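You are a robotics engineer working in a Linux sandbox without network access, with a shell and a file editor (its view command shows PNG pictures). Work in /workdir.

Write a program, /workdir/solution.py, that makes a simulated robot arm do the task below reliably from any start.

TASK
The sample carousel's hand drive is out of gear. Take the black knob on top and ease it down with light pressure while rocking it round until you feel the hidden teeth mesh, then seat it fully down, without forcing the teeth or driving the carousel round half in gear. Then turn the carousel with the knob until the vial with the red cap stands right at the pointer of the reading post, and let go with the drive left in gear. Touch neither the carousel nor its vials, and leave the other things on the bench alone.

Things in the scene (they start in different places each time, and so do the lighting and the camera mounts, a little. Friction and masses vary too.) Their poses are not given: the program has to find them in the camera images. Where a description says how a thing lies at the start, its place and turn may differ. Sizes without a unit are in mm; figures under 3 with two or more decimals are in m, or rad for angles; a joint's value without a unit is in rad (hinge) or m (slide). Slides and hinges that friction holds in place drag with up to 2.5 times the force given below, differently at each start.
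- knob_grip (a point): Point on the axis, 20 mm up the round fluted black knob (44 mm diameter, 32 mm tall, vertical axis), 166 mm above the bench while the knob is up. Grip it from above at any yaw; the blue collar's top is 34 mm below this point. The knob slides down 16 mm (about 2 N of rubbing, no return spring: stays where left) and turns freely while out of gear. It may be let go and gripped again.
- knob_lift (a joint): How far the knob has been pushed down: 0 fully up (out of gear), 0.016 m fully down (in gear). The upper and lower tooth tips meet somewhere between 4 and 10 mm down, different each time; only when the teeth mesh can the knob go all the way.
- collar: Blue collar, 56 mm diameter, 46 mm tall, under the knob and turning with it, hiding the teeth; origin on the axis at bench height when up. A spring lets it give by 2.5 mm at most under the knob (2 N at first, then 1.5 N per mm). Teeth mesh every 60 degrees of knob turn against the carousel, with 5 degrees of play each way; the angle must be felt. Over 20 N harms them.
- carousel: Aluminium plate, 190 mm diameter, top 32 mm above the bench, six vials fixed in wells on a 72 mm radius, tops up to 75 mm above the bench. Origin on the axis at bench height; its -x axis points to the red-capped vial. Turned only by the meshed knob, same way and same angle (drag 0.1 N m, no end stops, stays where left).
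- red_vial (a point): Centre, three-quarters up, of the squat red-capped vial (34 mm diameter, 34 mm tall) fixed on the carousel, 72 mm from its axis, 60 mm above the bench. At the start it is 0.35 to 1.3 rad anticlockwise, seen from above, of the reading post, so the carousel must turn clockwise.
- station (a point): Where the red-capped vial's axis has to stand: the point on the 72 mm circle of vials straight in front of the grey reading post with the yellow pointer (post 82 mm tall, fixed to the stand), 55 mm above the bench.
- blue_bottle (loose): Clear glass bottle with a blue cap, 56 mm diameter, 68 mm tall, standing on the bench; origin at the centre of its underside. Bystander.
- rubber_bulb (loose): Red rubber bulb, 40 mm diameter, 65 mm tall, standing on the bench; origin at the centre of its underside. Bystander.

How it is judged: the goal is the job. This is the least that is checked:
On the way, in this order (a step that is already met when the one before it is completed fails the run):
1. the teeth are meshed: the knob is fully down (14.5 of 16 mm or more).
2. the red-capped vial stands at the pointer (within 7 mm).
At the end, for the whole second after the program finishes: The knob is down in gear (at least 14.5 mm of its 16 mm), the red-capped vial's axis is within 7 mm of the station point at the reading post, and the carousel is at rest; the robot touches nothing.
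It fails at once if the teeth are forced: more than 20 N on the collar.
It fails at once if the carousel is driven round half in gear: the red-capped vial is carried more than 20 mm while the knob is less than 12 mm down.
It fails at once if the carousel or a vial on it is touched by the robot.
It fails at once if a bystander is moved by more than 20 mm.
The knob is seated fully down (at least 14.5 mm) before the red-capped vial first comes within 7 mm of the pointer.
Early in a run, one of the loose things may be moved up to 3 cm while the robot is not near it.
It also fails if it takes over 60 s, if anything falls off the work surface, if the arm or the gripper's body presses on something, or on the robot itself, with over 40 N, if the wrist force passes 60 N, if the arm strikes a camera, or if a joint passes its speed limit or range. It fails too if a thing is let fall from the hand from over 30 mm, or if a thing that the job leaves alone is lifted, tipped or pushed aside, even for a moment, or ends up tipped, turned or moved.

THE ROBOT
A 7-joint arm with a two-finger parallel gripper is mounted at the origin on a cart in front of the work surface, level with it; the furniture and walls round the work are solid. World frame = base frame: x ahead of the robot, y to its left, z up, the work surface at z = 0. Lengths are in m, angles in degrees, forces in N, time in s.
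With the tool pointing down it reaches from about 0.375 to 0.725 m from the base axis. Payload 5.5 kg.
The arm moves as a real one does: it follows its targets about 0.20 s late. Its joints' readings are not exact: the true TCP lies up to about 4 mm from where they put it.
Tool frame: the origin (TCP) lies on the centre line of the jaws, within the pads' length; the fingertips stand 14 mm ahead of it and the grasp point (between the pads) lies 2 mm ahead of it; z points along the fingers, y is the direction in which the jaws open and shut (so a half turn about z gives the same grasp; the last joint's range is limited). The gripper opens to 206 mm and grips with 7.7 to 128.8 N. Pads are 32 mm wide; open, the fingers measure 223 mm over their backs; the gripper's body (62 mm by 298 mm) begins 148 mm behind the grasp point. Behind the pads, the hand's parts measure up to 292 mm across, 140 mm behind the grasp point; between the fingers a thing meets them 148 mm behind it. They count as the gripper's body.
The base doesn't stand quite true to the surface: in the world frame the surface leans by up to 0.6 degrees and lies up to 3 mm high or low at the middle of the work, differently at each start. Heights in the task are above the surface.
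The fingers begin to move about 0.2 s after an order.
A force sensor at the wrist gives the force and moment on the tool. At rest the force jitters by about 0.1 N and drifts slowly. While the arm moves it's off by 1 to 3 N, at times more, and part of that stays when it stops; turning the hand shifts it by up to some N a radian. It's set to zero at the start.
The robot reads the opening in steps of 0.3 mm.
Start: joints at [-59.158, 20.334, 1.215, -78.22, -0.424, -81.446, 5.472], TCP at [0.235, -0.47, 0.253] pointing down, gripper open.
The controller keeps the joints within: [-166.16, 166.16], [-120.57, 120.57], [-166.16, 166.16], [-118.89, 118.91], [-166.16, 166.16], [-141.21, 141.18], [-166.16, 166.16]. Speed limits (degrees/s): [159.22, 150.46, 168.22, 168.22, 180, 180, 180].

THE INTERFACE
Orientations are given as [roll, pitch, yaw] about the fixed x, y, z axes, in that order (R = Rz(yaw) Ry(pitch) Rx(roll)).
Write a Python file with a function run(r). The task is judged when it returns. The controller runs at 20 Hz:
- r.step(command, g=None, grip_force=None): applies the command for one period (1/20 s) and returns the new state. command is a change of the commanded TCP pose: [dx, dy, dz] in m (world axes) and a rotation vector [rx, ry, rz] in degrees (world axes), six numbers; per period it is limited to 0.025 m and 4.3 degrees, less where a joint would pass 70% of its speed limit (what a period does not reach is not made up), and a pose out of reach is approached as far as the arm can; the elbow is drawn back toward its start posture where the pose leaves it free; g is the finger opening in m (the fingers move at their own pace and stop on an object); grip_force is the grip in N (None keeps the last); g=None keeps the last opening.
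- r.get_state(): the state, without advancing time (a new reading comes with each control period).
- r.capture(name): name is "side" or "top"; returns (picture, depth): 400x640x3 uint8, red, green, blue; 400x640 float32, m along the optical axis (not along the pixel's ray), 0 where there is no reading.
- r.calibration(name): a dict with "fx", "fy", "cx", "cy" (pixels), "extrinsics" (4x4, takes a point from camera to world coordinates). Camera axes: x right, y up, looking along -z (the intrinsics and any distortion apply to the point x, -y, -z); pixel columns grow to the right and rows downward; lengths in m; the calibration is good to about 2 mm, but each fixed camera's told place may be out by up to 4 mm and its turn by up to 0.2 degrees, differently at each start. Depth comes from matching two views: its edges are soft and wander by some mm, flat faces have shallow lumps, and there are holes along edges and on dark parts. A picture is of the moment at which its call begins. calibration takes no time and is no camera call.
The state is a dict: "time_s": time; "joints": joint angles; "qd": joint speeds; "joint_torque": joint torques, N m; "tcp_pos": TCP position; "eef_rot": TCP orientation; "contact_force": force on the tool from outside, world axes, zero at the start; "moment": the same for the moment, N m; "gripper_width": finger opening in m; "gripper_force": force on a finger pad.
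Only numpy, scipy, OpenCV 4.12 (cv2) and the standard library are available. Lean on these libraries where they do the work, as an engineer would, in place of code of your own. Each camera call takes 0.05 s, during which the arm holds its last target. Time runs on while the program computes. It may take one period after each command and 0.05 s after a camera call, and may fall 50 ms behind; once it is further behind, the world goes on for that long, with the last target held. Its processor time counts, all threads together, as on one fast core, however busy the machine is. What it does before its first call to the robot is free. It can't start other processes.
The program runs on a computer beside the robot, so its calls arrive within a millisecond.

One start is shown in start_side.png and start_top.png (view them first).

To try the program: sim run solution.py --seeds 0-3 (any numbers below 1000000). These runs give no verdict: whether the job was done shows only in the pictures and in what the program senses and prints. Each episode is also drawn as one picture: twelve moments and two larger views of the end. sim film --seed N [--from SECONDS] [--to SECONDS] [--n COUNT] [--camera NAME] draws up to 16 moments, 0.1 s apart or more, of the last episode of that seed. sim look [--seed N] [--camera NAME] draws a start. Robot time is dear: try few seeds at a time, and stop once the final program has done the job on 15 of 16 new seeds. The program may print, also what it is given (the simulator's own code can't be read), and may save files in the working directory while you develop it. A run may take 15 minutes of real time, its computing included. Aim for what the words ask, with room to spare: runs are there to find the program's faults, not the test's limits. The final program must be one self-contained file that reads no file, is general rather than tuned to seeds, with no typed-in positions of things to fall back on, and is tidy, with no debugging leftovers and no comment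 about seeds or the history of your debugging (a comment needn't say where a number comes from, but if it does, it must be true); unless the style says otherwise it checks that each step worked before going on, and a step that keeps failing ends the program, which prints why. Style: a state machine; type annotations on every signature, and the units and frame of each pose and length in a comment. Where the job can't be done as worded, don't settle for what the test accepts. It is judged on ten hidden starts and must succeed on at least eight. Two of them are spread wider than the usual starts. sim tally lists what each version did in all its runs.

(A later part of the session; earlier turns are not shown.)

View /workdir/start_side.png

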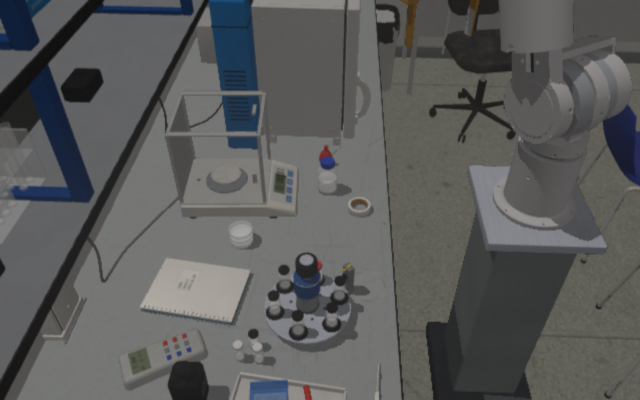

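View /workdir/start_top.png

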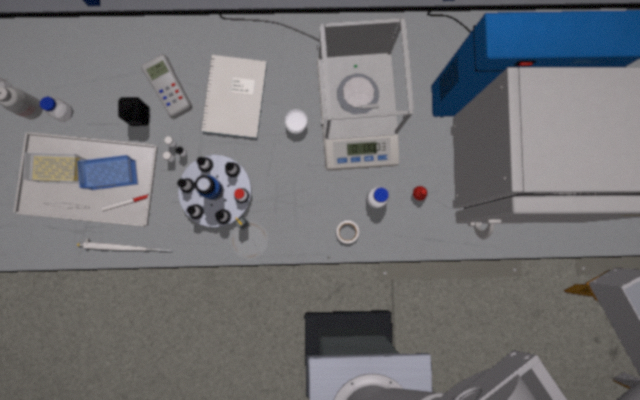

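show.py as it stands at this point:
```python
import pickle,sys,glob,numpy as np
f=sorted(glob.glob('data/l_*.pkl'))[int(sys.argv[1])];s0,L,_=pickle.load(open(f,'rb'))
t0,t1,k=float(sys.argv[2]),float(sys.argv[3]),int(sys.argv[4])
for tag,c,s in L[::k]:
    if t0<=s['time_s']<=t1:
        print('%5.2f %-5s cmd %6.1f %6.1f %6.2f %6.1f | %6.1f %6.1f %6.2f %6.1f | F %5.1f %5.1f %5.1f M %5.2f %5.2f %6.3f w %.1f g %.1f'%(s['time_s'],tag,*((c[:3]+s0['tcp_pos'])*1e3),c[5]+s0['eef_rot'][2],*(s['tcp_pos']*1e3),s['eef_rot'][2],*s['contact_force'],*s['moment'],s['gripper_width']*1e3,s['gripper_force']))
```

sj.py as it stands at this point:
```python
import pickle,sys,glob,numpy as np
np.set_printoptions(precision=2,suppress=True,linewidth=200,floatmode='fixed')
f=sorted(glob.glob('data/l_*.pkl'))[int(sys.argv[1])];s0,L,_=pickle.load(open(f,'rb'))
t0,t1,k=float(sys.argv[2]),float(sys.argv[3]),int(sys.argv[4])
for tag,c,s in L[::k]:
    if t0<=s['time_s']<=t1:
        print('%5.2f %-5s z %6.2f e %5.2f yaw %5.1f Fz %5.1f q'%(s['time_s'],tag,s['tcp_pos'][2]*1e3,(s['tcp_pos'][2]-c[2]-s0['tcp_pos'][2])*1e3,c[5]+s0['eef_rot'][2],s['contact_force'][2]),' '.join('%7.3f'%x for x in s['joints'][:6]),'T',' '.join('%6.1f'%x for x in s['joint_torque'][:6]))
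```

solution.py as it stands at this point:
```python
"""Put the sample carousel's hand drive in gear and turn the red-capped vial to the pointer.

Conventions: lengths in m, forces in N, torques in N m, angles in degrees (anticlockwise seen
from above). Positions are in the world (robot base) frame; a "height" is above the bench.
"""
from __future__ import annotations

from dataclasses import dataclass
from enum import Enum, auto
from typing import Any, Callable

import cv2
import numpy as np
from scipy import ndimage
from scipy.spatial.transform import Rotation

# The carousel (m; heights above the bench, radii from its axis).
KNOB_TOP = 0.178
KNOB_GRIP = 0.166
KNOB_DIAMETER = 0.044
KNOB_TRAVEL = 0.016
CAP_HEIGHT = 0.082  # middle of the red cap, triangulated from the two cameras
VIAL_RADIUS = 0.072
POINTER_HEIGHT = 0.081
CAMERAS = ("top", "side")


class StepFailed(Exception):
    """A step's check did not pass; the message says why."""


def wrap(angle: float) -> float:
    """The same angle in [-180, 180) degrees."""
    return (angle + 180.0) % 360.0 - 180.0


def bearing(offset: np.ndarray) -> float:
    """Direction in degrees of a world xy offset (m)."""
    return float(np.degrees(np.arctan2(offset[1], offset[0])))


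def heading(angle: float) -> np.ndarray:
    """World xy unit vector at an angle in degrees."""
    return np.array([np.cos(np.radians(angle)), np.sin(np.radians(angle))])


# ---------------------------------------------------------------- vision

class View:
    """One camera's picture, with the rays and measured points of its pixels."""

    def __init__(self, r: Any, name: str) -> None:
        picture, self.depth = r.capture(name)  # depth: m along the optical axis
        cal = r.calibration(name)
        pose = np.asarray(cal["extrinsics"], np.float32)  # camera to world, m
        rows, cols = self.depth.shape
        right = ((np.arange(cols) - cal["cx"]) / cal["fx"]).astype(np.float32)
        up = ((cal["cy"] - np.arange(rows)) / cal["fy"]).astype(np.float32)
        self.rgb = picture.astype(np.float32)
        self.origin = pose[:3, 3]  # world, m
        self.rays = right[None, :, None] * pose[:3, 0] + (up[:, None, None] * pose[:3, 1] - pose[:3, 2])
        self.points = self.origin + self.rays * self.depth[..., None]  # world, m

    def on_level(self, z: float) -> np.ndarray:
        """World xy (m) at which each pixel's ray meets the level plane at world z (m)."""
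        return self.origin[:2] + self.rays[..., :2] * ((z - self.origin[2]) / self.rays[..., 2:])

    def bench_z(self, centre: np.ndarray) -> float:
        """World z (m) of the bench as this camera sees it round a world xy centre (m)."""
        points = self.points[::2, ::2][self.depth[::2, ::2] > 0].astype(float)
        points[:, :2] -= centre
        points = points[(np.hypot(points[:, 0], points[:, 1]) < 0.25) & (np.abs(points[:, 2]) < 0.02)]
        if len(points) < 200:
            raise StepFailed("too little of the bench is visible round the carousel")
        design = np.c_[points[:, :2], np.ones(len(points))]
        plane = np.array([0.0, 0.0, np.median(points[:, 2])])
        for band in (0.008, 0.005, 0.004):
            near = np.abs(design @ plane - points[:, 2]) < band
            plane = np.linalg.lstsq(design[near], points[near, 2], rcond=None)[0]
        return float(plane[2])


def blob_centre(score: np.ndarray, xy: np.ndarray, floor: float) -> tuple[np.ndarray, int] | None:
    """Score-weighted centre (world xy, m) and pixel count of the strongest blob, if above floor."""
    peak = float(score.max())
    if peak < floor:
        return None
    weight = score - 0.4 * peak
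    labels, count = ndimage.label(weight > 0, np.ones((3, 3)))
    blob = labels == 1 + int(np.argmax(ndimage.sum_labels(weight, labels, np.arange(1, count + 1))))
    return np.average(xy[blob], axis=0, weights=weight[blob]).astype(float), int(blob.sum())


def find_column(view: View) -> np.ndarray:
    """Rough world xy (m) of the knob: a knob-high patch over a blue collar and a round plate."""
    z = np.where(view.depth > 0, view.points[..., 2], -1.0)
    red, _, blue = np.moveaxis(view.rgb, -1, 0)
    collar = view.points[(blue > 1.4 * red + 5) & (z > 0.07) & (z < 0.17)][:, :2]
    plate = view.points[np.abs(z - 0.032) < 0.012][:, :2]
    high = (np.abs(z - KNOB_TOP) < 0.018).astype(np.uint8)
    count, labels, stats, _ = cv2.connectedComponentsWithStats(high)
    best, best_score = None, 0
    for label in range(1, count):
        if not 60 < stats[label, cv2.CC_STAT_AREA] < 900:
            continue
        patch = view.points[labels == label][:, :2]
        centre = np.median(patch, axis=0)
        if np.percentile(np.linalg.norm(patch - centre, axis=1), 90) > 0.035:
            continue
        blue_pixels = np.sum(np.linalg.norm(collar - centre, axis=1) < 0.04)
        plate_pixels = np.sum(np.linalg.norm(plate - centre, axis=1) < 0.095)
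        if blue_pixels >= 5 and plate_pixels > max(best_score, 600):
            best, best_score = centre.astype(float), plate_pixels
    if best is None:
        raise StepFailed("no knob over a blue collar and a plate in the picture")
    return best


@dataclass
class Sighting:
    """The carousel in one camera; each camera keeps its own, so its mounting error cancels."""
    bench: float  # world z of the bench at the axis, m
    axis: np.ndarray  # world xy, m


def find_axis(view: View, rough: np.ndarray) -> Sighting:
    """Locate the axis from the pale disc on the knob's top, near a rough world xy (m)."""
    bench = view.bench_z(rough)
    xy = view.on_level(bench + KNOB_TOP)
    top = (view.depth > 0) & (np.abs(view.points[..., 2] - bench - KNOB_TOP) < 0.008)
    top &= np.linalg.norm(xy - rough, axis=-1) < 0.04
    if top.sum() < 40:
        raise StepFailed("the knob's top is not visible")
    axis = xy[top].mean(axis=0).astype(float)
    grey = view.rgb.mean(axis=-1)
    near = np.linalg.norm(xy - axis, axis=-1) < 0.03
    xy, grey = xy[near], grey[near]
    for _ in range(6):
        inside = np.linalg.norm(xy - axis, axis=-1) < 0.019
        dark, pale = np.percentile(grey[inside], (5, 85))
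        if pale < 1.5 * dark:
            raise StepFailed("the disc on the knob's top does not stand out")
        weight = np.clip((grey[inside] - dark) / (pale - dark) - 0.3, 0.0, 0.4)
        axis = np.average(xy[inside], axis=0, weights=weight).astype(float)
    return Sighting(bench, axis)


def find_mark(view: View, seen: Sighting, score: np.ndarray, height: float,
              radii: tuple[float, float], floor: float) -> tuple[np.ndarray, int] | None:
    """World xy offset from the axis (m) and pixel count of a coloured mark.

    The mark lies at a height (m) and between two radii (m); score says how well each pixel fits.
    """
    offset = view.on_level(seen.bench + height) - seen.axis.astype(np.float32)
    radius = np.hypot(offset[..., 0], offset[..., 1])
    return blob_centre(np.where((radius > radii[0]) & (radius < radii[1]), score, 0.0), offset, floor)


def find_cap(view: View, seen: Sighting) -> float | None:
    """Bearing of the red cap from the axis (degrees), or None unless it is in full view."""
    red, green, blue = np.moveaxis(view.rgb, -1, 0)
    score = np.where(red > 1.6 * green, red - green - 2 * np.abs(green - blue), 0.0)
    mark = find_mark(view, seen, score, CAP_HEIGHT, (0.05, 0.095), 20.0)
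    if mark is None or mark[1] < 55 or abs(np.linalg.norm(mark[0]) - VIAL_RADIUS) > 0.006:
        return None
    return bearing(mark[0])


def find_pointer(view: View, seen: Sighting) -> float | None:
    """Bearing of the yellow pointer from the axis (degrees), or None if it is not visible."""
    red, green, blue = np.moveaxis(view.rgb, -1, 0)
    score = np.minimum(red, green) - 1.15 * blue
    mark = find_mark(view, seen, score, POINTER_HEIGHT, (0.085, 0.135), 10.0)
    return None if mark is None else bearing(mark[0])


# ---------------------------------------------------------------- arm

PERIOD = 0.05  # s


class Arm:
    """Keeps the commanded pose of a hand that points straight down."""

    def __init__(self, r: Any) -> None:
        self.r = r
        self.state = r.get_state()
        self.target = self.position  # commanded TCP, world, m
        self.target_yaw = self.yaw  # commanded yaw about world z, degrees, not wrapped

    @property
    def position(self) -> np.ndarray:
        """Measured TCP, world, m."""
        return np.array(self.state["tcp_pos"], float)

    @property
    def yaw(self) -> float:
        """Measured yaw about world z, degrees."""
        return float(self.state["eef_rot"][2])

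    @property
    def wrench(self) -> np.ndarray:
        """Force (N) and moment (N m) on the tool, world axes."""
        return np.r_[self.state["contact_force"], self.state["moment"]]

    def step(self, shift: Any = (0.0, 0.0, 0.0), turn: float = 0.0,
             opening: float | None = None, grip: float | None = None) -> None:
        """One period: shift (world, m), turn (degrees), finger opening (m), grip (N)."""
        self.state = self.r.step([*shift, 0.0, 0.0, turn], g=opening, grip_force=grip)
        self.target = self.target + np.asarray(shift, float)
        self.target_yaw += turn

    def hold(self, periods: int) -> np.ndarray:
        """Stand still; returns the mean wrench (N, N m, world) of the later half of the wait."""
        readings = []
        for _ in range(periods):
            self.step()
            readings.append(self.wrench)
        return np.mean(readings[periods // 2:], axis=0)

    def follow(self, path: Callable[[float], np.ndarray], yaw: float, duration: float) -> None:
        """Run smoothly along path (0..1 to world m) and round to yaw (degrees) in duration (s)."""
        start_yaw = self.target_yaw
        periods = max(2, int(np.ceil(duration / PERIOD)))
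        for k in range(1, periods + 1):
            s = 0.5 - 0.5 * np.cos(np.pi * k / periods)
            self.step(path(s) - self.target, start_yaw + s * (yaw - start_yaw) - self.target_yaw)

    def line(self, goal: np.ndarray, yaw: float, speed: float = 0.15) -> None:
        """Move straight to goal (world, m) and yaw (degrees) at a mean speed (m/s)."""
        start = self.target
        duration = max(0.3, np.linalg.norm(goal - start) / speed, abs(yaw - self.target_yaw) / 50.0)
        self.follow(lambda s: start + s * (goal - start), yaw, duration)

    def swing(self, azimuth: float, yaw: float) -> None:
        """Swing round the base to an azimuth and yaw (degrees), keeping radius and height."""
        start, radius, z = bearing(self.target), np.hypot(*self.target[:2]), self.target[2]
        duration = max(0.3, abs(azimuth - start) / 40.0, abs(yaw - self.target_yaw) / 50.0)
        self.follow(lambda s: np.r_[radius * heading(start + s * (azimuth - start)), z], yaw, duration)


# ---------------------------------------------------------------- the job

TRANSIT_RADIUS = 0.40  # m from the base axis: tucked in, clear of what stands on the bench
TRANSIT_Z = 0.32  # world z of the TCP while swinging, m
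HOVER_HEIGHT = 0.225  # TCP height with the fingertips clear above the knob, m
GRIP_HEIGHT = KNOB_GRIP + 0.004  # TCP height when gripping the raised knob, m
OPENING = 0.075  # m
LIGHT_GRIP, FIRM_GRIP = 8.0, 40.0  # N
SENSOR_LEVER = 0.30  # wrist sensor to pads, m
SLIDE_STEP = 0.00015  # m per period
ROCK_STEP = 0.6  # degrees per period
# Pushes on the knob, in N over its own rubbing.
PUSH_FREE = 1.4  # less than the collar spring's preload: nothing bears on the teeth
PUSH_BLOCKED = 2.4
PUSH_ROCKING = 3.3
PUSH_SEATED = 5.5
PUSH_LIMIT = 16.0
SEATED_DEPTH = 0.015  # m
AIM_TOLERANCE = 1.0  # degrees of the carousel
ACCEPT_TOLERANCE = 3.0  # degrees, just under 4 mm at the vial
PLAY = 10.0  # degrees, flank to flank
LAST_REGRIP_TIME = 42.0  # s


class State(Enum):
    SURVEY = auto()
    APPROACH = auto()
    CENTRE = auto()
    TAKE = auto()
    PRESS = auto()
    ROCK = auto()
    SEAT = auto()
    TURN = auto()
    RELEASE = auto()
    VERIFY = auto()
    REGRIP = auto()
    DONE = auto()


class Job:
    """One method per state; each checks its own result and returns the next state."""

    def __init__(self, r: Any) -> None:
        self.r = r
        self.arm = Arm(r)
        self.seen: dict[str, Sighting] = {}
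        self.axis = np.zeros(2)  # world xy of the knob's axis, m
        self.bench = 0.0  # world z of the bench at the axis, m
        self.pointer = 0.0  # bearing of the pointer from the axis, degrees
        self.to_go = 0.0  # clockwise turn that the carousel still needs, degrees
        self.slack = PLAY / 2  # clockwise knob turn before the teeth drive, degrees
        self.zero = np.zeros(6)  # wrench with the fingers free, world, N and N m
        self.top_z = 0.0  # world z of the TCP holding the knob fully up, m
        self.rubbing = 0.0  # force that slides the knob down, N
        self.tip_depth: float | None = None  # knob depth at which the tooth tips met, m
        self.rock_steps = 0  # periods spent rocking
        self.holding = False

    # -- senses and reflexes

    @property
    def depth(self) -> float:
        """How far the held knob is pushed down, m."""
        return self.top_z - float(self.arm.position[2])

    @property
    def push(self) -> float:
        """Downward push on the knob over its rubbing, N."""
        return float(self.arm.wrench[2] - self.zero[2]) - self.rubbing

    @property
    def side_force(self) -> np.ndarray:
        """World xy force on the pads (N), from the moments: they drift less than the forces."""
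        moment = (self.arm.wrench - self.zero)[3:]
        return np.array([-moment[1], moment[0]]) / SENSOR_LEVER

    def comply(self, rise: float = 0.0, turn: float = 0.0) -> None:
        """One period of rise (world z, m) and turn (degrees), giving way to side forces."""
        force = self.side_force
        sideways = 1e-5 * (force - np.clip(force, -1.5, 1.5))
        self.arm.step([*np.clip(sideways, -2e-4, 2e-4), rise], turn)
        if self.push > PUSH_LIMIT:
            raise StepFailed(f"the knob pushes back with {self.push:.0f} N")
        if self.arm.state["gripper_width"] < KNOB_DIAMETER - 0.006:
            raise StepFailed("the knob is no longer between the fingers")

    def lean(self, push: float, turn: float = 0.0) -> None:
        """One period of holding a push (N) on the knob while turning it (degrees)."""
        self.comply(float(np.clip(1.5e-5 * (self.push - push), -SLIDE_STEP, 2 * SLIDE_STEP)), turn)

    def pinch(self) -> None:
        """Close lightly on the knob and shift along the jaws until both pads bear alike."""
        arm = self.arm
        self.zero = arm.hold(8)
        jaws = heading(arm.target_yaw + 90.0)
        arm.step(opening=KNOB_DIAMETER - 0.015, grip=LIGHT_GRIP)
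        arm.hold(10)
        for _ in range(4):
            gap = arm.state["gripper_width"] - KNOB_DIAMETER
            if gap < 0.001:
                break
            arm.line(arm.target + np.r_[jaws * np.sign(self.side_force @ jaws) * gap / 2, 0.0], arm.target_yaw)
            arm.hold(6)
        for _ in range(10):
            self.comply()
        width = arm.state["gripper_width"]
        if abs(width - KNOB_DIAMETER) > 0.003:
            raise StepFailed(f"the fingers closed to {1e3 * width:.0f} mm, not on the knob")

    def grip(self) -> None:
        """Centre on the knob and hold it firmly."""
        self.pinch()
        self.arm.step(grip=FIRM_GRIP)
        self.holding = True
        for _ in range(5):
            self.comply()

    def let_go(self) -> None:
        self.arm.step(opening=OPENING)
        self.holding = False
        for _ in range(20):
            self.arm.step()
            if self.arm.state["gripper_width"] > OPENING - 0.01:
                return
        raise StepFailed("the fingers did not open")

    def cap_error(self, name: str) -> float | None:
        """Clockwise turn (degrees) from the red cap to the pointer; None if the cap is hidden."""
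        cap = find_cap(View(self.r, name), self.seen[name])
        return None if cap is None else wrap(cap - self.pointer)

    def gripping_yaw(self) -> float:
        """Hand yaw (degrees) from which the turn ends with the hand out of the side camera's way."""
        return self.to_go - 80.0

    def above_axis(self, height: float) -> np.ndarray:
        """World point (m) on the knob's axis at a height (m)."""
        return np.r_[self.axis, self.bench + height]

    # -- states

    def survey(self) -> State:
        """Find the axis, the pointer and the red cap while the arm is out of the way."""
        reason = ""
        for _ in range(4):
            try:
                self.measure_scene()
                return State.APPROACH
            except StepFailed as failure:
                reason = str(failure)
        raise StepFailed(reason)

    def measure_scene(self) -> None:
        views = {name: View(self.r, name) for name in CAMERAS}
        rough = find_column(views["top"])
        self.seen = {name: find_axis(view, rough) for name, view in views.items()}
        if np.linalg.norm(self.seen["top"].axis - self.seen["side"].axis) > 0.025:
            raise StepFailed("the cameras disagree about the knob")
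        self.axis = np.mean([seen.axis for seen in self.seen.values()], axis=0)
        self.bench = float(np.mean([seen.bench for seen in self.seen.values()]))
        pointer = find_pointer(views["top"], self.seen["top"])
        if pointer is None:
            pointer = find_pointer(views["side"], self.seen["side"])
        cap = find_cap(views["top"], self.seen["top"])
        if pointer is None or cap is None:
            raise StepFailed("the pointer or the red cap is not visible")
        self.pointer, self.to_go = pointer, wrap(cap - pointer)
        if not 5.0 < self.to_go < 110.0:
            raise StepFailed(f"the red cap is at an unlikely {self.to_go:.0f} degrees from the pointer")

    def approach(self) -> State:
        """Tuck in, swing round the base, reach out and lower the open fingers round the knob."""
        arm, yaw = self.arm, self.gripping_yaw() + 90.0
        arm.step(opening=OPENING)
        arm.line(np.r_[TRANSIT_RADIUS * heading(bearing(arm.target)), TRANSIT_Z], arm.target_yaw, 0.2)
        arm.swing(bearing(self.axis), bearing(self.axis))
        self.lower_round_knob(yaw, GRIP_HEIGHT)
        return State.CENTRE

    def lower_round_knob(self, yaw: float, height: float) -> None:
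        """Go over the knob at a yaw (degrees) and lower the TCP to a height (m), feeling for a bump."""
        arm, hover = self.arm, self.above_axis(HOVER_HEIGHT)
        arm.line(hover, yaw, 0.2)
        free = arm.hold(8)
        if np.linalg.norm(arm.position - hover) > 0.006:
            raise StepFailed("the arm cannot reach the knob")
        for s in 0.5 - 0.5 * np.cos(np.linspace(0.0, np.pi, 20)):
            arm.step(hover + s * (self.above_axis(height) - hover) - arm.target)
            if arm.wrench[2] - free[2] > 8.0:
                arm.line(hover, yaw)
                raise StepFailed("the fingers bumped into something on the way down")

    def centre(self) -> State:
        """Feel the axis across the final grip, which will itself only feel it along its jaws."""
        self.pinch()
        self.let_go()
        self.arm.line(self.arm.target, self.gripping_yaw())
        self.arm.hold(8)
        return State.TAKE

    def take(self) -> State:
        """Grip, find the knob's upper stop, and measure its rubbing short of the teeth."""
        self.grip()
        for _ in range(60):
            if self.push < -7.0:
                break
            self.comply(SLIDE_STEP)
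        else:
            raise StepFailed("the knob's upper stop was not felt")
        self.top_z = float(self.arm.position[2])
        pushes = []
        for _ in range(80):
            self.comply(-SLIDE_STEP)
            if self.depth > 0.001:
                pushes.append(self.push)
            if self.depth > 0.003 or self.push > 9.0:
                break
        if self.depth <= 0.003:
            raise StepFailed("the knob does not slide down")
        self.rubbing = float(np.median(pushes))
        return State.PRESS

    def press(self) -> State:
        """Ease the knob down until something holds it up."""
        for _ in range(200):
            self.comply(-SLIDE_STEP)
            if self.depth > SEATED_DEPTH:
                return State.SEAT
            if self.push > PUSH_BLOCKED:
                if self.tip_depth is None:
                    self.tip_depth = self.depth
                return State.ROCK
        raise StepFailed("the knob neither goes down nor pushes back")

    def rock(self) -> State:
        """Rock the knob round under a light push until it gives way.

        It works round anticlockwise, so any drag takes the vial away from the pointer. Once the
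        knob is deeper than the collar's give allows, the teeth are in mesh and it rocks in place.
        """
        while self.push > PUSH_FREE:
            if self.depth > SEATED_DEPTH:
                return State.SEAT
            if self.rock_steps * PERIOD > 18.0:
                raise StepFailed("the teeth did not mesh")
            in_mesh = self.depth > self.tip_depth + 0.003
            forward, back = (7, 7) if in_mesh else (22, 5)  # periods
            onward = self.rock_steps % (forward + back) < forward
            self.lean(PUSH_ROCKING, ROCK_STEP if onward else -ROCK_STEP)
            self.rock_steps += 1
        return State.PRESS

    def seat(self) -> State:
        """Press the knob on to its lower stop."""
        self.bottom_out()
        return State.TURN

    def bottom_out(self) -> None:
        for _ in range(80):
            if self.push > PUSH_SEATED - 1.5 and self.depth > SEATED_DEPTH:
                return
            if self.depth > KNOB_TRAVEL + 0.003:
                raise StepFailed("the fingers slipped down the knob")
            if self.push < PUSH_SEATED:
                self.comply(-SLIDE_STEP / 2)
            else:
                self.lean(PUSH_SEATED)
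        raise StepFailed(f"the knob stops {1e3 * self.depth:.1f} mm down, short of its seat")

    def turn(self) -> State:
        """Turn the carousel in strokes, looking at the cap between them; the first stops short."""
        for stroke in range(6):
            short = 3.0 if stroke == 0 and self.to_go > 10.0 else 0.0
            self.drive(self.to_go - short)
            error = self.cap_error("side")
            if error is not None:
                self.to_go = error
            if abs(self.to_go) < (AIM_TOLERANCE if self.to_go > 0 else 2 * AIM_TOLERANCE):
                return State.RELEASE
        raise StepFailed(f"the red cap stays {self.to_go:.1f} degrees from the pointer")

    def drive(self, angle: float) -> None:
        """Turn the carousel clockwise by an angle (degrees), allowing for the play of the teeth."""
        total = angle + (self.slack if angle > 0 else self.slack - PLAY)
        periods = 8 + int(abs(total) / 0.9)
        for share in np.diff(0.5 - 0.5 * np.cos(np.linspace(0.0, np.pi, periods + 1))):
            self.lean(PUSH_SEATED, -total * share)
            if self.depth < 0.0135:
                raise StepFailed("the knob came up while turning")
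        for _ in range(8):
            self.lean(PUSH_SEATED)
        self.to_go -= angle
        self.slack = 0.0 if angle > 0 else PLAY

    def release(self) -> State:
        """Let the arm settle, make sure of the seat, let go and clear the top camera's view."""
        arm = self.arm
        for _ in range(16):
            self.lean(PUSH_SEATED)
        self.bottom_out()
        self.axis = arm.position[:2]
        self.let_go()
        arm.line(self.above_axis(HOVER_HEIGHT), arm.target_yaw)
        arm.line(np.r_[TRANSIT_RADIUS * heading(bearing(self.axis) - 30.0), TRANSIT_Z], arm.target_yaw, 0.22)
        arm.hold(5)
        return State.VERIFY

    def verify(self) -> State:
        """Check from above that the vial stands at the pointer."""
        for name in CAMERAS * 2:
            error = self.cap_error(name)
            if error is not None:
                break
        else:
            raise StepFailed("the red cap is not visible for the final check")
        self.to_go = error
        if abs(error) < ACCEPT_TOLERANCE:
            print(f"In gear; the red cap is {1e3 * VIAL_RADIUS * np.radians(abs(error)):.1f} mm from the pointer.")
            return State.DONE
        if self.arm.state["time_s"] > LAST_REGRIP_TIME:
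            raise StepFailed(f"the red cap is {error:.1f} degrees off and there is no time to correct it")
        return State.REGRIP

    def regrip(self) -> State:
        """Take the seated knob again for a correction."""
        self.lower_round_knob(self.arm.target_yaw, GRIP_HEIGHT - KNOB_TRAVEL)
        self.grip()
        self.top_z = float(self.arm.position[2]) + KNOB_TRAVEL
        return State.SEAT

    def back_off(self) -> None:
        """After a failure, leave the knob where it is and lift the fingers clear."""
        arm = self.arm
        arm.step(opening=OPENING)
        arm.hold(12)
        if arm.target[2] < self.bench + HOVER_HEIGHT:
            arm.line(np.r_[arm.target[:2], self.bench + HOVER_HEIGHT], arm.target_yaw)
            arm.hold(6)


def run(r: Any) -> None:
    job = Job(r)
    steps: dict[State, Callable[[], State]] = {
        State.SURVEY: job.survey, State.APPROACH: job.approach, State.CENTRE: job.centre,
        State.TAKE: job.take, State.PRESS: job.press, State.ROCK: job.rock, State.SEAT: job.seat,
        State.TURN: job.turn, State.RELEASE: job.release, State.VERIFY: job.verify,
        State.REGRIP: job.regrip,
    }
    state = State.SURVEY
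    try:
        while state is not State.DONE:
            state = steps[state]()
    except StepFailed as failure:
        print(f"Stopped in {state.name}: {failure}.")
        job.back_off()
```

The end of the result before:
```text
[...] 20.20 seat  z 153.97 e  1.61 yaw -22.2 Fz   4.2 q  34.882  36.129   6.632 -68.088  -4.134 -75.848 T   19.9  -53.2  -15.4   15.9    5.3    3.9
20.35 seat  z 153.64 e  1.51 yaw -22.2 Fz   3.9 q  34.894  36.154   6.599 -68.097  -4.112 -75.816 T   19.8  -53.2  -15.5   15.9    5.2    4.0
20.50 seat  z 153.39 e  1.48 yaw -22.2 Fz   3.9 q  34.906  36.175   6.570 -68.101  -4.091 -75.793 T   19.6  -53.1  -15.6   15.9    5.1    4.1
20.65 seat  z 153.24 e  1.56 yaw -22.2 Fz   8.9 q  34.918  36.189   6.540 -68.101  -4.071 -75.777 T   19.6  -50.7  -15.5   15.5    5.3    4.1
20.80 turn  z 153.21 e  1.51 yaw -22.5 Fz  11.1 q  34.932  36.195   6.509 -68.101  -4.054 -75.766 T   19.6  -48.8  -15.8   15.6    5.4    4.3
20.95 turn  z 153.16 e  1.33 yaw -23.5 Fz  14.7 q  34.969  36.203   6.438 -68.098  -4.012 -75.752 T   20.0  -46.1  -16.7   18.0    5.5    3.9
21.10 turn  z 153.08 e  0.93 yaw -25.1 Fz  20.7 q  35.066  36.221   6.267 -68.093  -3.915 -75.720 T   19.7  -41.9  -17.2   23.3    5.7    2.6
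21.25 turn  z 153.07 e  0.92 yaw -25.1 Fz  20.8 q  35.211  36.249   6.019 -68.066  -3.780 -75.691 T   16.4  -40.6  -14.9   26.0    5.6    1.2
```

```bash
cd /workdir; python show.py -2 16.4 19.9 2; python sj.py -2 19.1 19.9 1; python show.py -1 22.1 22.6 1;python sj.py -1 22.1 22.6 1
```

```text
16.45 rock  cmd  529.0  360.6 162.94  -24.0 |  529.0  359.4 163.16  -26.5 | F  -0.7   1.9   7.3 M -0.29  0.74 -0.022 w 43.4 g 40.0
16.55 rock  cmd  529.0  360.6 162.94  -22.8 |  528.9  359.4 163.17  -25.3 | F  -0.5   1.6   6.8 M -0.39  0.63 -0.019 w 43.4 g 40.0
16.65 press cmd  529.0  360.6 162.78  -22.2 |  528.9  359.4 163.06  -24.1 | F  -0.1   1.6   4.4 M -0.41  0.52  0.030 w 43.4 g 40.0
16.75 press cmd  529.0  360.6 162.48  -22.2 |  528.9  359.4 162.94  -23.1 | F  -0.3   0.8   4.1 M -0.71  0.56  0.016 w 43.4 g 40.0
16.85 press cmd  529.0  360.5 162.18  -22.2 |  528.9  359.5 162.84  -22.6 | F  -0.5   0.1   3.8 M -0.97  0.72  0.015 w 43.4 g 40.0
16.95 press cmd  528.9  360.5 161.88  -22.2 |  528.9  359.5 162.74  -22.3 | F  -1.5  -1.1   4.0 M -1.34  0.99  0.015 w 43.4 g 40.0
17.05 press cmd  528.9  360.4 161.58  -22.2 |  529.0  359.6 162.62  -22.2 | F  -2.2  -2.1   3.9 M -1.71  1.26  0.018 w 43.4 g 40.0
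17.15 press cmd  528.8  360.4 161.28  -22.2 |  529.0  359.6 162.47  -22.2 | F  -2.5  -2.5   3.8 M -1.93  1.37  0.018 w 43.4 g 40.1
17.25 press cmd  528.8  360.2 160.98  -22.2 |  529.0  359.6 162.28  -22.1 | F  -2.7  -2.9   3.8 M -2.07  1.41  0.024 w 43.4 g 40.1
17.35 press cmd  528.7  360.1 160.68  -22.2 |  529.1  359.5 162.08  -22.1 | F  -3.6  -1.8   3.6 M -1.67  1.67  0.023 w 43.4 g 40.1
17.45 press cmd  528.6  360.1 160.38  -22.2 |  529.4  359.2 161.90  -22.1 | F  -6.9   2.0   4.2 M -0.49  2.62  0.030 w 43.4 g 40.0
17.55 press cmd  528.4  360.1 160.08  -22.2 |  529.4  359.2 161.67  -22.1 | F  -7.4   2.9   4.0 M -0.27  2.78  0.053 w 43.4 g 40.0
17.65 press cmd  528.3  360.1 159.78  -22.2 |  529.4  359.0 161.43  -22.1 | F  -8.2   4.1   4.1 M  0.09  2.98  0.076 w 43.4 g 40.0
17.75 press cmd  528.1  360.1 159.48  -22.2 |  529.4  359.0 161.20  -22.2 | F  -8.0   4.7   4.3 M  0.19  2.99  0.084 w 43.4 g 40.0
17.85 press cmd  528.0  360.1 159.18  -22.2 |  529.4  359.0 160.98  -22.2 | F  -7.4   4.6   4.2 M  0.15  2.83  0.068 w 43.4 g 40.0
17.95 press cmd  527.8  360.1 158.88  -22.2 |  529.3  359.0 160.76  -22.2 | F  -7.1   4.6   4.2 M  0.13  2.69  0.075 w 43.4 g 40.1
18.05 press cmd  527.6  360.1 158.58  -22.2 |  529.3  359.0 160.53  -22.2 | F  -6.6   4.6   4.2 M  0.11  2.57  0.076 w 43.4 g 40.1
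18.15 press cmd  527.5  360.1 158.28  -22.2 |  529.3  359.0 160.31  -22.2 | F  -6.2   4.5   4.1 M  0.11  2.46  0.081 w 43.4 g 40.1
18.25 press cmd  527.4  360.1 157.98  -22.2 |  529.2  359.0 160.08  -22.2 | F  -5.7   4.3   4.3 M  0.10  2.35  0.075 w 43.4 g 40.1
18.35 press cmd  527.2  360.1 157.68  -22.2 |  529.2  359.0 159.86  -22.2 | F  -5.4   4.3   4.1 M  0.07  2.26  0.078 w 43.4 g 40.1
18.45 press cmd  527.1  360.1 157.38  -22.2 |  529.2  359.0 159.65  -22.2 | F  -5.3   4.4   4.1 M  0.06  2.17  0.077 w 43.4 g 40.1
18.55 press cmd  527.0  360.1 157.08  -22.2 |  529.1  359.0 159.44  -22.2 | F  -4.9   4.3   4.2 M  0.04  2.09  0.076 w 43.4 g 40.1
18.65 press cmd  526.9  360.1 156.78  -22.2 |  529.1  359.0 159.24  -22.2 | F  -4.6   4.3   4.0 M  0.02  2.01  0.076 w 43.4 g 40.1
18.75 press cmd  526.8  360.1 156.48  -22.2 |  529.1  358.9 159.03  -22.2 | F  -4.2   4.1   4.1 M  0.00  1.94  0.073 w 43.4 g 40.1
18.85 press cmd  526.7  360.1 156.18  -22.2 |  529.0  359.0 158.83  -22.2 | F  -3.8   4.3   4.1 M -0.02  1.87  0.075 w 43.4 g 40.1
18.95 press cmd  526.6  360.1 155.88  -22.2 |  529.0  358.9 158.63  -22.2 | F  -3.6   4.1   3.9 M -0.04  1.81  0.077 w 43.4 g 40.1
19.05 press cmd  526.5  360.1 155.58  -22.2 |  529.0  358.9 158.43  -22.2 | F  -3.5   4.1   3.9 M -0.06  1.75  0.073 w 43.4 g 40.1
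19.15 press cmd  526.4  360.1 155.28  -22.2 |  529.0  358.9 158.24  -22.2 | F  -3.3   3.8   3.9 M -0.08  1.71  0.076 w 43.4 g 40.1
19.25 press cmd  526.3  360.1 154.98  -22.2 |  529.0  358.9 158.04  -22.2 | F  -3.0   3.8   4.2 M -0.10  1.65  0.073 w 43.4 g 40.1
19.35 press cmd  526.3  360.1 154.68  -22.2 |  528.8  359.0 157.86  -22.2 | F  -1.3   3.3   3.9 M -0.35  1.14  0.067 w 43.4 g 40.1
19.45 press cmd  526.2  360.1 154.38  -22.2 |  528.7  359.0 157.79  -22.3 | F   0.3   2.8   3.9 M -0.42  0.72  0.069 w 43.4 g 40.1
19.55 press cmd  526.2  360.1 154.08  -22.2 |  528.5  359.1 157.68  -22.3 | F   2.4   1.7   4.1 M -0.75  0.08  0.028 w 43.4 g 40.1
19.65 press cmd  526.2  360.1 153.78  -22.2 |  528.3  359.2 156.86  -22.2 | F   4.7   0.8   4.2 M -0.99 -0.70  0.024 w 43.4 g 40.1
19.75 press cmd  526.2  360.0 153.48  -22.2 |  528.1  359.3 155.72  -22.2 | F   7.0   0.3   4.1 M -0.98 -1.42  0.017 w 43.4 g 40.1
19.85 press cmd  526.3  360.0 153.18  -22.2 |  528.1  359.3 154.98  -22.2 | F   7.3   0.6   3.9 M -0.88 -1.50  0.020 w 43.4 g 40.0
19.10 press z 158.33 e  2.90 yaw -22.2 Fz   4.0 q  34.388  35.843   7.362 -67.836  -4.504 -76.380 T   14.6  -87.5  -20.1   19.2    1.3    6.7
19.15 press z 158.24 e  2.95 yaw -22.2 Fz   3.9 q  34.401  35.843   7.341 -67.853  -4.493 -76.354 T   14.7  -86.9  -20.1   19.2    1.4    6.6
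19.20 press z 158.13 e  2.99 yaw -22.2 Fz   4.0 q  34.413  35.843   7.321 -67.871  -4.484 -76.330 T   14.7  -86.2  -20.1   19.2    1.4    6.6
19.25 press z 158.04 e  3.05 yaw -22.2 Fz   4.2 q  34.426  35.843   7.300 -67.888  -4.474 -76.305 T   15.6  -84.6  -20.7   19.1    1.6    6.6
19.30 press z 157.94 e  3.11 yaw -22.2 Fz   3.8 q  34.445  35.843   7.265 -67.906  -4.446 -76.279 T   18.0  -78.2  -22.4   19.1    2.1    6.6
19.35 press z 157.86 e  3.18 yaw -22.2 Fz   3.9 q  34.483  35.843   7.195 -67.921  -4.399 -76.249 T   18.1  -71.7  -21.0   18.8    2.2    6.3
19.40 press z 157.82 e  3.29 yaw -22.2 Fz   3.9 q  34.538  35.843   7.104 -67.936  -4.349 -76.215 T   17.3  -64.9  -18.9   18.5    2.3    6.0
19.45 press z 157.79 e  3.40 yaw -22.2 Fz   3.9 q  34.599  35.843   7.015 -67.949  -4.309 -76.183 T   16.5  -58.0  -17.5   18.1    2.6    5.8
19.50 press z 157.76 e  3.53 yaw -22.2 Fz   4.0 q  34.659  35.843   6.942 -67.961  -4.283 -76.158 T   16.3  -50.7  -16.8   17.9    3.1    5.7
19.55 press z 157.68 e  3.59 yaw -22.2 Fz   4.1 q  34.711  35.848   6.886 -67.973  -4.268 -76.134 T   16.4  -47.6  -16.3   17.5    3.8    5.4
19.60 press z 157.35 e  3.42 yaw -22.2 Fz   4.4 q  34.754  35.874   6.843 -67.984  -4.255 -76.107 T   17.1  -48.7  -15.9   17.0    4.3    5.1
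19.65 press z 156.86 e  3.08 yaw -22.2 Fz   4.2 q  34.786  35.915   6.808 -67.993  -4.241 -76.078 T   18.0  -51.1  -15.6   16.6    4.8    4.8
19.70 press z 156.28 e  2.64 yaw -22.2 Fz   4.3 q  34.808  35.963   6.780 -68.003  -4.226 -76.047 T   18.9  -53.3  -15.3   16.2    5.2    4.3
19.75 press z 155.72 e  2.24 yaw -22.2 Fz   4.1 q  34.825  36.008   6.757 -68.013  -4.209 -76.018 T   19.6  -55.0  -14.9   15.8    5.5    4.0
19.80 press z 155.28 e  1.94 yaw -22.2 Fz   4.0 q  34.836  36.043   6.737 -68.023  -4.199 -75.989 T   19.8  -56.2  -14.8   15.7    5.6    3.7
19.85 press z 154.98 e  1.79 yaw -22.2 Fz   3.9 q  34.845  36.066   6.720 -68.033  -4.191 -75.964 T   20.1  -55.5  -15.0   15.6    5.6    3.8
19.90 press z 154.79 e  1.75 yaw -22.2 Fz   3.9 q  34.852  36.079   6.706 -68.042  -4.183 -75.945 T   20.1  -54.2  -15.1   15.7    5.5    3.8
22.13 press cmd  615.6  238.5 148.52    4.4 |  617.5  236.8 153.57    4.3 | F  -3.6   4.6   3.1 M  0.97  1.12  0.024 w 43.4 g 40.0
22.18 press cmd  615.5  238.5 148.37    4.4 |  617.5  236.8 153.43    4.3 | F  -3.7   4.8   3.1 M  0.96  1.10  0.025 w 43.4 g 40.0
22.23 press cmd  615.5  238.6 148.22    4.4 |  617.5  236.9 153.28    4.3 | F  -3.5   4.6   3.0 M  0.94  1.08  0.028 w 43.4 g 40.0
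22.28 press cmd  615.5  238.6 148.07    4.4 |  617.5  236.9 153.14    4.3 | F  -3.5   4.6   3.1 M  0.94  1.06  0.027 w 43.4 g 40.0
22.33 press cmd  615.5  238.6 147.92    4.4 |  617.5  236.9 152.96    4.3 | F  -3.2   4.3   3.2 M  0.82  1.01  0.033 w 43.4 g 40.0
22.38 press cmd  615.5  238.6 147.77    4.4 |  617.4  236.9 152.56    4.3 | F  -2.4   3.7   3.5 M  0.68  0.81  0.023 w 43.4 g 40.0
22.43 press cmd  615.5  238.6 147.62    4.4 |  617.3  237.0 151.92    4.3 | F  -2.0   3.4   3.1 M  0.66  0.57  0.020 w 43.4 g 40.0
22.48 seat  cmd  615.4  238.6 147.54    4.4 |  617.3  237.0 151.13    4.3 | F  -0.8   2.9   2.7 M  0.54  0.24  0.009 w 43.4 g 40.0
22.53 seat  cmd  615.4  238.6 147.47    4.4 |  617.3  237.0 150.55    4.3 | F  -1.4   2.9  30.4 M  0.67  0.48 -0.002 w 43.4 g 40.0
22.58 seat  cmd  615.4  238.6 147.47    4.4 |  617.3  237.0 150.46    4.3 | F  -2.0   3.4  35.8 M  0.94  0.63 -0.017 w 43.4 g 40.0
22.13 press z 153.57 e  5.05 yaw   4.4 Fz   3.1 q  20.439  38.508   9.011 -63.704  -5.769 -77.858 T   14.4  -58.7  -20.6   18.6    0.9    5.6
22.18 press z 153.43 e  5.07 yaw   4.4 Fz   3.1 q  20.455  38.516   8.982 -63.713  -5.754 -77.837 T   14.4  -58.7  -20.5   18.6    0.9    5.6
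22.23 press z 153.28 e  5.06 yaw   4.4 Fz   3.0 q  20.471  38.524   8.954 -63.724  -5.740 -77.815 T   14.5  -58.8  -20.6   18.6    1.0    5.6
22.28 press z 153.14 e  5.07 yaw   4.4 Fz   3.1 q  20.487  38.532   8.926 -63.734  -5.725 -77.793 T   14.5  -58.7  -20.5   18.6    1.1    5.6
22.33 press z 152.96 e  5.04 yaw   4.4 Fz   3.2 q  20.504  38.544   8.895 -63.744  -5.707 -77.770 T   16.7  -52.7  -21.5   18.5    1.3    5.7
22.38 press z 152.56 e  4.79 yaw   4.4 Fz   3.5 q  20.534  38.577   8.848 -63.750  -5.681 -77.741 T   17.1  -51.7  -21.1   18.3    1.6    5.5
22.43 press z 151.92 e  4.30 yaw   4.4 Fz   3.1 q  20.576  38.633   8.787 -63.754  -5.654 -77.705 T   16.7  -54.2  -19.8   17.9    1.7    5.2
22.48 seat  z 151.13 e  3.59 yaw   4.4 Fz   2.7 q  20.625  38.704   8.724 -63.757  -5.632 -77.666 T   16.3  -57.6  -18.9   17.6    2.1    4.7
22.53 seat  z 150.55 e  3.08 yaw   4.4 Fz  30.4 q  20.674  38.765   8.665 -63.746  -5.625 -77.638 T   15.2  -56.3  -17.4   16.9    2.8    4.8
22.58 seat  z 150.46 e  2.99 yaw   4.4 Fz  35.8 q  20.717  38.778   8.616 -63.743  -5.626 -77.627 T   14.2  -47.3  -16.7   16.6    3.1    5.0
```

```bash
cd /workdir; python - <<'E'
s=open('task_part.py').read()
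def between(a,b,new):
    global s
    i=s.index(a);j=s.index(b,i);s=s[:i]+new+s[j:]
between('LIGHT_GRIP, FIRM','class State','''LIGHT_GRIP, FIRM_GRIP = 8.0, 35.0  # N
SENSOR_LEVER = 0.30  # wrist sensor to pads, m
HAND_STIFFNESS = 13000.0  # sideways, N/m
SLIDE_STEP = 0.00015  # m per period
MAX_LEAD = 0.0025  # m that the command may be below the hand; a stuck joint catches up with a jerk
ROCK_STEP = 0.45  # degrees per period
ROCK_STROKE = 68.0  # degrees, a little over the pitch of the teeth
DRIVING_TORQUE = 0.13  # N m: more than the tooth tips' rubbing
# Pushes on the knob, in N over its own rubbing.
PUSH_FREE = 1.4  # less than the collar spring's preload: nothing bears on the teeth
PUSH_BLOCKED = 2.2
PUSH_ROCKING = 3.2
PUSH_SEATED = 6.0  # more than the collar's spring can give back
PUSH_LIMIT_TEETH, PUSH_LIMIT_SEAT = 14.0, 35.0
# Depths of the knob, m.
MESHED_DEPTH = 0.0135  # deeper than it can go on the tooth tips
SEATED_DEPTH = 0.015
DRIVING_DEPTH = 0.0158
AIM_TOLERANCE = 1.2  # degrees of the carousel
ACCEPT_TOLERANCE = 3.0  # degrees, just under 4 mm at the vial
PLAY = 10.0  # degrees, flank to flank
LOWEST_YAW = -115.0  # degrees; keeps the last joint well inside its range
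LAST_REGRIP_TIME = 42.0  # s


''')
s=s.replace('''        self.tip_depth: float | None = None  # knob depth at which the tooth tips met, m
        self.rock_steps = 0  # periods spent rocking
        self.holding = False
''','''        self.strokes = 0  # rocking strokes made
''')
between('    def comply(','    def cap_error','''    def comply(self, rise: float = 0.0, turn: float = 0.0) -> None:
        """One period of rise (world z, m) and turn (degrees), keeping over the knob's felt axis."""
        arm = self.arm
        axis = arm.position[:2] + self.side_force / HAND_STIFFNESS
        rise = max(rise, arm.position[2] - MAX_LEAD - arm.target[2])
        arm.step([*np.clip(0.08 * (axis - arm.target[:2]), -3e-4, 3e-4), rise], turn)
        if self.push > (PUSH_LIMIT_SEAT if self.depth > MESHED_DEPTH else PUSH_LIMIT_TEETH):
            raise StepFailed(f"the knob pushes back with {self.push:.0f} N")
        if arm.state["gripper_width"] < KNOB_DIAMETER - 0.006:
            raise StepFailed("the knob is no longer between the fingers")

    def sink(self, step: float) -> None:
        """One period of lowering the knob by step (m); grips afresh if the arm's joints stick."""
        self.comply(-step)
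        stuck = self.arm.position[2] - self.arm.target[2] > MAX_LEAD - step / 2
        self.stuck_periods = self.stuck_periods + 1 if stuck else 0
        if self.stuck_periods > 5:
            self.stuck_periods = 0
            depth = self.depth
            self.arm.step(self.arm.position - self.arm.target)
            self.let_go(KNOB_DIAMETER + 0.012)
            self.grip(depth)

    def hold_down(self, turn: float = 0.0) -> None:
        """One period of turning (degrees) with the knob held at its seat but not leant on."""
        rise = 0.12 * (self.depth - DRIVING_DEPTH) + 3e-5 * max(self.push - 3.0, 0.0)
        self.comply(float(np.clip(rise, -3e-4, 4e-4)), turn)
        if self.depth < 0.013:
            raise StepFailed("the knob came up while turning")

    def pinch(self) -> float:
        """Close lightly and centre along the jaws; returns the TCP's world z (m) at first touch."""
        arm = self.arm
        arm.settle()
        self.zero = arm.hold(4)
        jaws = heading(arm.target_yaw + 90.0)
        arm.step(opening=KNOB_DIAMETER - 0.015, grip=LIGHT_GRIP)
        for _ in range(14):
            arm.step()
            if arm.state["gripper_force"] > 0.4 * LIGHT_GRIP:
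                break
        touch_z = float(arm.position[2])
        arm.hold(2)
        for _ in range(40):
            if arm.state["gripper_width"] < KNOB_DIAMETER + 0.001:
                break
            arm.step(np.r_[0.0004 * np.sign(self.side_force @ jaws) * jaws, 0.0])
        width = arm.state["gripper_width"]
        if abs(width - KNOB_DIAMETER) > 0.003:
            raise StepFailed(f"the fingers closed to {1e3 * width:.0f} mm, not on the knob")
        axis = arm.position[:2] + self.side_force / HAND_STIFFNESS
        arm.step(np.r_[jaws * ((axis - arm.target[:2]) @ jaws), 0.0])
        return touch_z

    def grip(self, depth: float) -> None:
        """Centre on the knob, which stands at a depth (m), and hold it firmly."""
        self.top_z = self.pinch() + depth
        self.arm.step(grip=FIRM_GRIP)
        for _ in range(4):
            self.comply()

    def let_go(self, opening: float = OPENING) -> None:
        """Open the fingers to a width (m)."""
        self.arm.step(opening=opening)
        for _ in range(20):
            self.arm.step()
            if self.arm.state["gripper_width"] > KNOB_DIAMETER + 0.008:
                return
        raise StepFailed("the fingers did not open")

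''')
s=s.replace("        self.strokes = 0 ","        self.stuck_periods = 0  # how long the hand has failed to follow its command down\n        self.strokes = 0 ")
s=s.replace("self.to_go - 80.0","self.to_go - 70.0")
s=s.replace('''        self.arm.hold(8)
        return State.TAKE''','''        self.arm.hold(10)
        return State.TAKE''')
s=s.replace('''        self.grip()
        for _ in range(60):''','''        self.grip(0.0)
        for _ in range(80):''')
between('        pushes = []','    def seat(','''        pushes = []
        for _ in range(120):
            self.sink(SLIDE_STEP)
            if self.depth > 0.001:
                pushes.append(self.push)
            if self.depth > 0.003 or self.push > 9.0:
                break
        if self.depth <= 0.003:
            raise StepFailed("the knob does not slide down")
        self.rubbing = float(np.percentile(pushes, 70))
        return State.PRESS

    def press(self) -> State:
        """Ease the knob down until something holds it up or it is past the tooth tips."""
        for _ in range(200):
            self.sink(SLIDE_STEP)
            if self.depth > MESHED_DEPTH:
                return State.SEAT
            if self.push > PUSH_BLOCKED:
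                return State.ROCK
        raise StepFailed("the knob neither goes down nor pushes back")

    def rock(self) -> State:
        """One rocking stroke under a light push, ended when the knob sinks with nothing under it.

        Strokes alternate. The first is anticlockwise, so that any drag on the carousel takes the
        vial away from the pointer; a stroke that begins to drive the carousel is cut short.
        """
        if self.strokes >= 6 or self.arm.state["time_s"] > LAST_REGRIP_TIME:
            raise StepFailed("the teeth did not mesh")
        way = -1.0 if self.strokes % 2 else 1.0
        self.strokes += 1
        loaded_depth, turned, driving, speed = self.depth, 0.0, 0, 0.0
        while turned < ROCK_STROKE and driving < 8:
            rise = np.interp(self.push, (1.0, 2.2, PUSH_ROCKING, 4.2, 6.0, 10.0),
                             (-SLIDE_STEP, -2.5e-5, 0.0, 2e-5, 2e-4, 5e-4))
            speed = min(speed + ROCK_STEP / 20, ROCK_STEP)
            self.comply(float(rise), way * speed)
            turned += speed
            driving = driving + 1 if -way * (self.arm.wrench - self.zero)[5] > DRIVING_TORQUE else 0
            if self.push > PUSH_FREE:
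                loaded_depth = max(loaded_depth, self.depth)
            if self.depth > min(loaded_depth + 0.00015, MESHED_DEPTH):
                self.slack = 0.4 * PLAY if way > 0 else 0.6 * PLAY
                return State.PRESS
        return State.ROCK

''')
between('    def seat(','    def verify(','''    def seat(self) -> State:
        """Press the knob on to its lower stop; let go again if the wrist has no room for the turn."""
        self.bottom_out()
        if self.arm.target_yaw - self.to_go - PLAY < LOWEST_YAW:
            return State.RELEASE
        return State.TURN

    def bottom_out(self) -> None:
        """Lower the knob until its stop is felt, and take that as the full depth."""
        for _ in range(140):
            if self.push > PUSH_SEATED and self.depth > SEATED_DEPTH:
                self.top_z += KNOB_TRAVEL - self.depth
                return
            if self.depth > KNOB_TRAVEL + 0.003:
                raise StepFailed("the fingers slipped down the knob")
            if self.push > 2 * PUSH_SEATED:
                break
            self.sink(SLIDE_STEP if self.depth < SEATED_DEPTH - 0.0005 else SLIDE_STEP / 2)
        raise StepFailed(f"the knob stops {1e3 * self.depth:.1f} mm down, short of its seat")

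    def turn(self) -> State:
        """Turn the carousel in strokes, looking at the cap between them; the first stops short."""
        for _ in range(6):
            self.hold_down()
        for stroke in range(6):
            short = 3.0 if stroke == 0 and self.to_go > 10.0 else 0.0
            self.drive(self.to_go - short)
            error = self.cap_error("side")
            if error is not None:
                self.to_go = error
            if -2 * AIM_TOLERANCE < self.to_go < AIM_TOLERANCE:
                return State.RELEASE
        raise StepFailed(f"the red cap stays {self.to_go:.1f} degrees from the pointer")

    def drive(self, angle: float) -> None:
        """Turn the carousel clockwise by an angle (degrees), allowing for the play of the teeth."""
        self.twist(angle + (self.slack if angle > 0 else self.slack - PLAY))
        self.to_go -= angle

    def twist(self, angle: float) -> None:
        """Turn the seated knob clockwise by an angle (degrees) and let it come to rest."""
        periods = 10 + int(abs(angle) / 0.7)
        for share in np.diff(0.5 - 0.5 * np.cos(np.linspace(0.0, np.pi, periods + 1))):
            self.hold_down(-angle * share)
        for _ in range(8):
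            self.hold_down()
        self.slack = float(np.clip(self.slack - angle, 0.0, PLAY))

    def release(self) -> State:
        """Unload the teeth, make sure of the seat, let go and clear the top camera's view."""
        arm = self.arm
        self.twist(float(np.clip(self.slack - PLAY / 2, -3.0, 3.0)))
        self.bottom_out()
        self.axis = arm.position[:2]
        self.let_go()
        arm.hold(2)
        arm.line(self.above_axis(HOVER_HEIGHT), arm.target_yaw)
        arm.line(np.r_[TRANSIT_RADIUS * heading(bearing(self.axis) - 30.0), TRANSIT_Z], arm.target_yaw, 0.22)
        arm.hold(5)
        return State.VERIFY

''')
between('        self.lower_round_knob(self.arm.target_yaw, GRIP','        return State.SEAT\n\n    def back_off','''        self.lower_round_knob(self.gripping_yaw(), GRIP_HEIGHT - KNOB_TRAVEL)
        self.grip(KNOB_TRAVEL)
''')
open('task_part.py','w').write(s)
a=open('arm_part.py').read()
a=a.replace('''    def follow(''','''    def settle(self) -> None:
        """Wait, for 2 s at most, until the hand has stayed at its target for a moment."""
        steady = 0
        for _ in range(40):
            self.step()
            steady = steady + 1 if np.linalg.norm(self.position - self.target) < 0.0008 else 0
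            if steady >= 3:
                return

    def follow(''')
open('arm_part.py','w').write(a)
E
cat >> dbg.py <<'E'
_g=Job.grip
def _gg(self,d):
    if d: print('      regrip at %.1f s depth %.2f'%(self.arm.state['time_s'],d*1e3))
    _g(self,d)
Job.grip=_gg
_cm=Job.comply
def _cc(self,rise=0.,turn=0.):
    try:_cm(self,rise,turn)
    finally:
        P=self.__dict__.setdefault('P',{});k=self.r.tag
        p=P.setdefault(k,[-99,99,-99,0,0]);p[0]=max(p[0],self.push);p[1]=min(p[1],self.depth*1e3);p[2]=max(p[2],self.depth*1e3);p[3]=max(p[3],np.linalg.norm(self.side_force));p[4]=max(p[4],abs((self.arm.wrench-self.zero)[5]))
        self.r.P=P
Job.comply=_cc
E
python - <<'E'
s=open('/workdir/logwrap.py').read()
s=s.replace("        n='data","        for k,p in L.__dict__.get('P',{}).items(): print('   %-5s maxpush %.1f depth %.1f..%.1f side %.1f Mz %.3f'%(k,*p))\n        n='data")
open('/workdir/logwrap.py','w').write(s)
E
cat > mk.sh <<'E'
cat vision_part.py arm_part.py task_part.py > solution.py; cat solution.py dbg.py logwrap.py > e.py
E
sh mk.sh; sim run e.py --seeds 1-3
```

```text
seed 1: ran (39.8 s, 0.1 s of it while the program computed)
  peaks (forces smoothed over 0.04 s; joint_speed as a share of its limit): {'wrist_N': 23.51, 'joint_speed': 0.4}
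  printed:
      0.0 survey   depth -252.10 push 0.0 rub 0.0 togo 39.2 yaw -63.4 
      6.2 approach depth -175.17 push -0.4 rub 0.0 togo 39.2 yaw 59.2 
     10.2 centre   depth -167.32 push -0.1 rub 0.0 togo 39.2 yaw -30.8 
          regrip at 13.7 s depth 0.13
     16.4 take     depth 3.01 push 0.0 rub 3.7 togo 39.2 yaw -30.8 (array([ 2.1, -0.7]), array([0.528, 0.359]), -144)
     17.2 press    depth 5.12 push 2.9 rub 3.7 togo 39.2 yaw -30.8 
     19.9 rock     depth 6.36 push 0.2 rub 3.7 togo 39.2 yaw -10.8 
          regrip at 21.2 s depth 7.07
          regrip at 24.9 s depth 9.73
          regrip at 28.1 s depth 9.69
     30.9 press    depth 13.57 push 0.7 rub 3.7 togo 39.2 yaw -10.8 
     32.3 seat     depth 16.00 push 6.2 rub 3.7 togo 39.2 yaw -10.8 
          look side 0.1 expected 3.0
     36.4 turn     depth 15.97 push 5.7 rub 3.7 togo 0.1 yaw -51.0 
    Stopped in RELEASE: the knob came up while turning.
       take  maxpush 3.8 depth -0.3..3.0 side 12.1 Mz 0.026
       press maxpush 2.9 depth 3.1..13.6 side 12.1 Mz 0.054
       rock  maxpush 4.6 depth 5.2..6.4 side 5.3 Mz 0.064
       seat  maxpush 6.2 depth 13.7..16.1 side 6.2 Mz 0.055
       turn  maxpush 9.0 depth 15.8..16.0 side 11.8 Mz 0.124
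       relea maxpush 16.9 depth 12.4..16.1 side 8.4 Mz 0.064
    data/l_1799217929474.pkl
seed 2: ran (40.58 s, 0.08 s of it while the program computed)
  peaks (forces smoothed over 0.04 s; joint_speed as a share of its limit): {'wrist_N': 27.45, 'joint_speed': 0.4}
  printed:
      0.0 survey   depth -252.10 push 0.0 rub 0.0 togo 55.6 yaw -63.4 
      6.0 approach depth -172.35 push -0.5 rub 0.0 togo 55.6 yaw 75.6 
     10.0 centre   depth -165.23 push 0.4 rub 0.0 togo 55.6 yaw -14.4 
     13.5 take     depth 3.03 push -0.1 rub 3.1 togo 55.6 yaw -14.4 (array([-3.4, -2.7]), array([0.619, 0.239]), 147)
     15.6 press    depth 9.10 push 3.1 rub 3.1 togo 55.6 yaw -14.4 
     19.5 rock     depth 10.04 push -0.1 rub 3.1 togo 55.6 yaw 16.0 
          regrip at 20.8 s depth 10.34
          regrip at 24.4 s depth 12.87
     27.0 press    depth 13.52 push -0.4 rub 3.1 togo 55.6 yaw 16.0 
          regrip at 29.0 s depth 15.58
     32.0 seat     depth 16.00 push 8.1 rub 3.1 togo 55.6 yaw 16.0 
          look side -0.2 expected 3.0
     37.2 turn     depth 16.02 push 12.2 rub 3.1 togo -0.2 yaw -40.6 
    Stopped in RELEASE: the knob came up while turning.
       take  maxpush 3.1 depth -1.0..3.0 side 5.4 Mz 0.033
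       press maxpush 3.1 depth 3.1..13.5 side 15.2 Mz 0.045
       rock  maxpush 4.0 depth 9.2..10.0 side 5.7 Mz 0.068
       seat  maxpush 8.1 depth 13.6..16.2 side 6.2 Mz 0.029
       turn  maxpush 24.1 depth 14.3..16.2 side 12.3 Mz 0.148
       relea maxpush 2.9 depth 13.0..15.9 side 6.6 Mz 0.132
    data/l_1799217929758.pkl
seed 3: ran (41.48 s, 0.13 s of it while the program computed)
  peaks (forces smoothed over 0.04 s; joint_speed as a share of its limit): {'wrist_N': 34.02, 'joint_speed': 0.4}
  printed:
      0.0 survey   depth -252.10 push 0.0 rub 0.0 togo 33.3 yaw -63.4 
      6.2 approach depth -176.07 push -0.5 rub 0.0 togo 33.3 yaw 53.3 
     10.3 centre   depth -167.98 push -0.1 rub 0.0 togo 33.3 yaw -36.7 
          regrip at 13.8 s depth 0.16
     17.4 take     depth 3.03 push 0.1 rub 4.0 togo 33.3 yaw -36.7 (array([1.3, 2. ]), array([0.597, 0.299]), -176)
     18.5 press    depth 7.22 push 2.8 rub 4.0 togo 33.3 yaw -36.7 
     20.3 rock     depth 10.65 push 1.1 rub 4.0 togo 33.3 yaw -24.8 
          regrip at 22.7 s depth 8.37
          regrip at 26.4 s depth 10.05
     29.5 press    depth 13.22 push 2.3 rub 4.0 togo 33.3 yaw -24.8 
     30.6 rock     depth 13.51 push 2.6 rub 4.0 togo 33.3 yaw -30.4 
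          regrip at 31.4 s depth 13.91
     34.0 seat     depth 16.00 push 7.1 rub 4.0 togo 33.3 yaw -30.4 
          look side -9.9 expected 3.0
    Stopped in TURN: the knob came up while turning.
       take  maxpush 4.1 depth -0.3..3.0 side 13.3 Mz 0.029
       press maxpush 2.9 depth 3.2..13.6 side 13.5 Mz 0.107
       rock  maxpush 6.4 depth 7.3..13.5 side 10.7 Mz 0.128
       seat  maxpush 7.1 depth 13.7..16.2 side 11.9 Mz 0.109
       turn  maxpush 20.6 depth 12.4..16.2 side 11.9 Mz 0.148
    data/l_1799217930963.pkl
seed 1 drawn, picture: /workdir/pics/film_12_1.png
seed 2 drawn, picture: /workdir/pics/film_12_2.png
seed 3 drawn, picture: /workdir/pics/film_12_3.png
3 run
```

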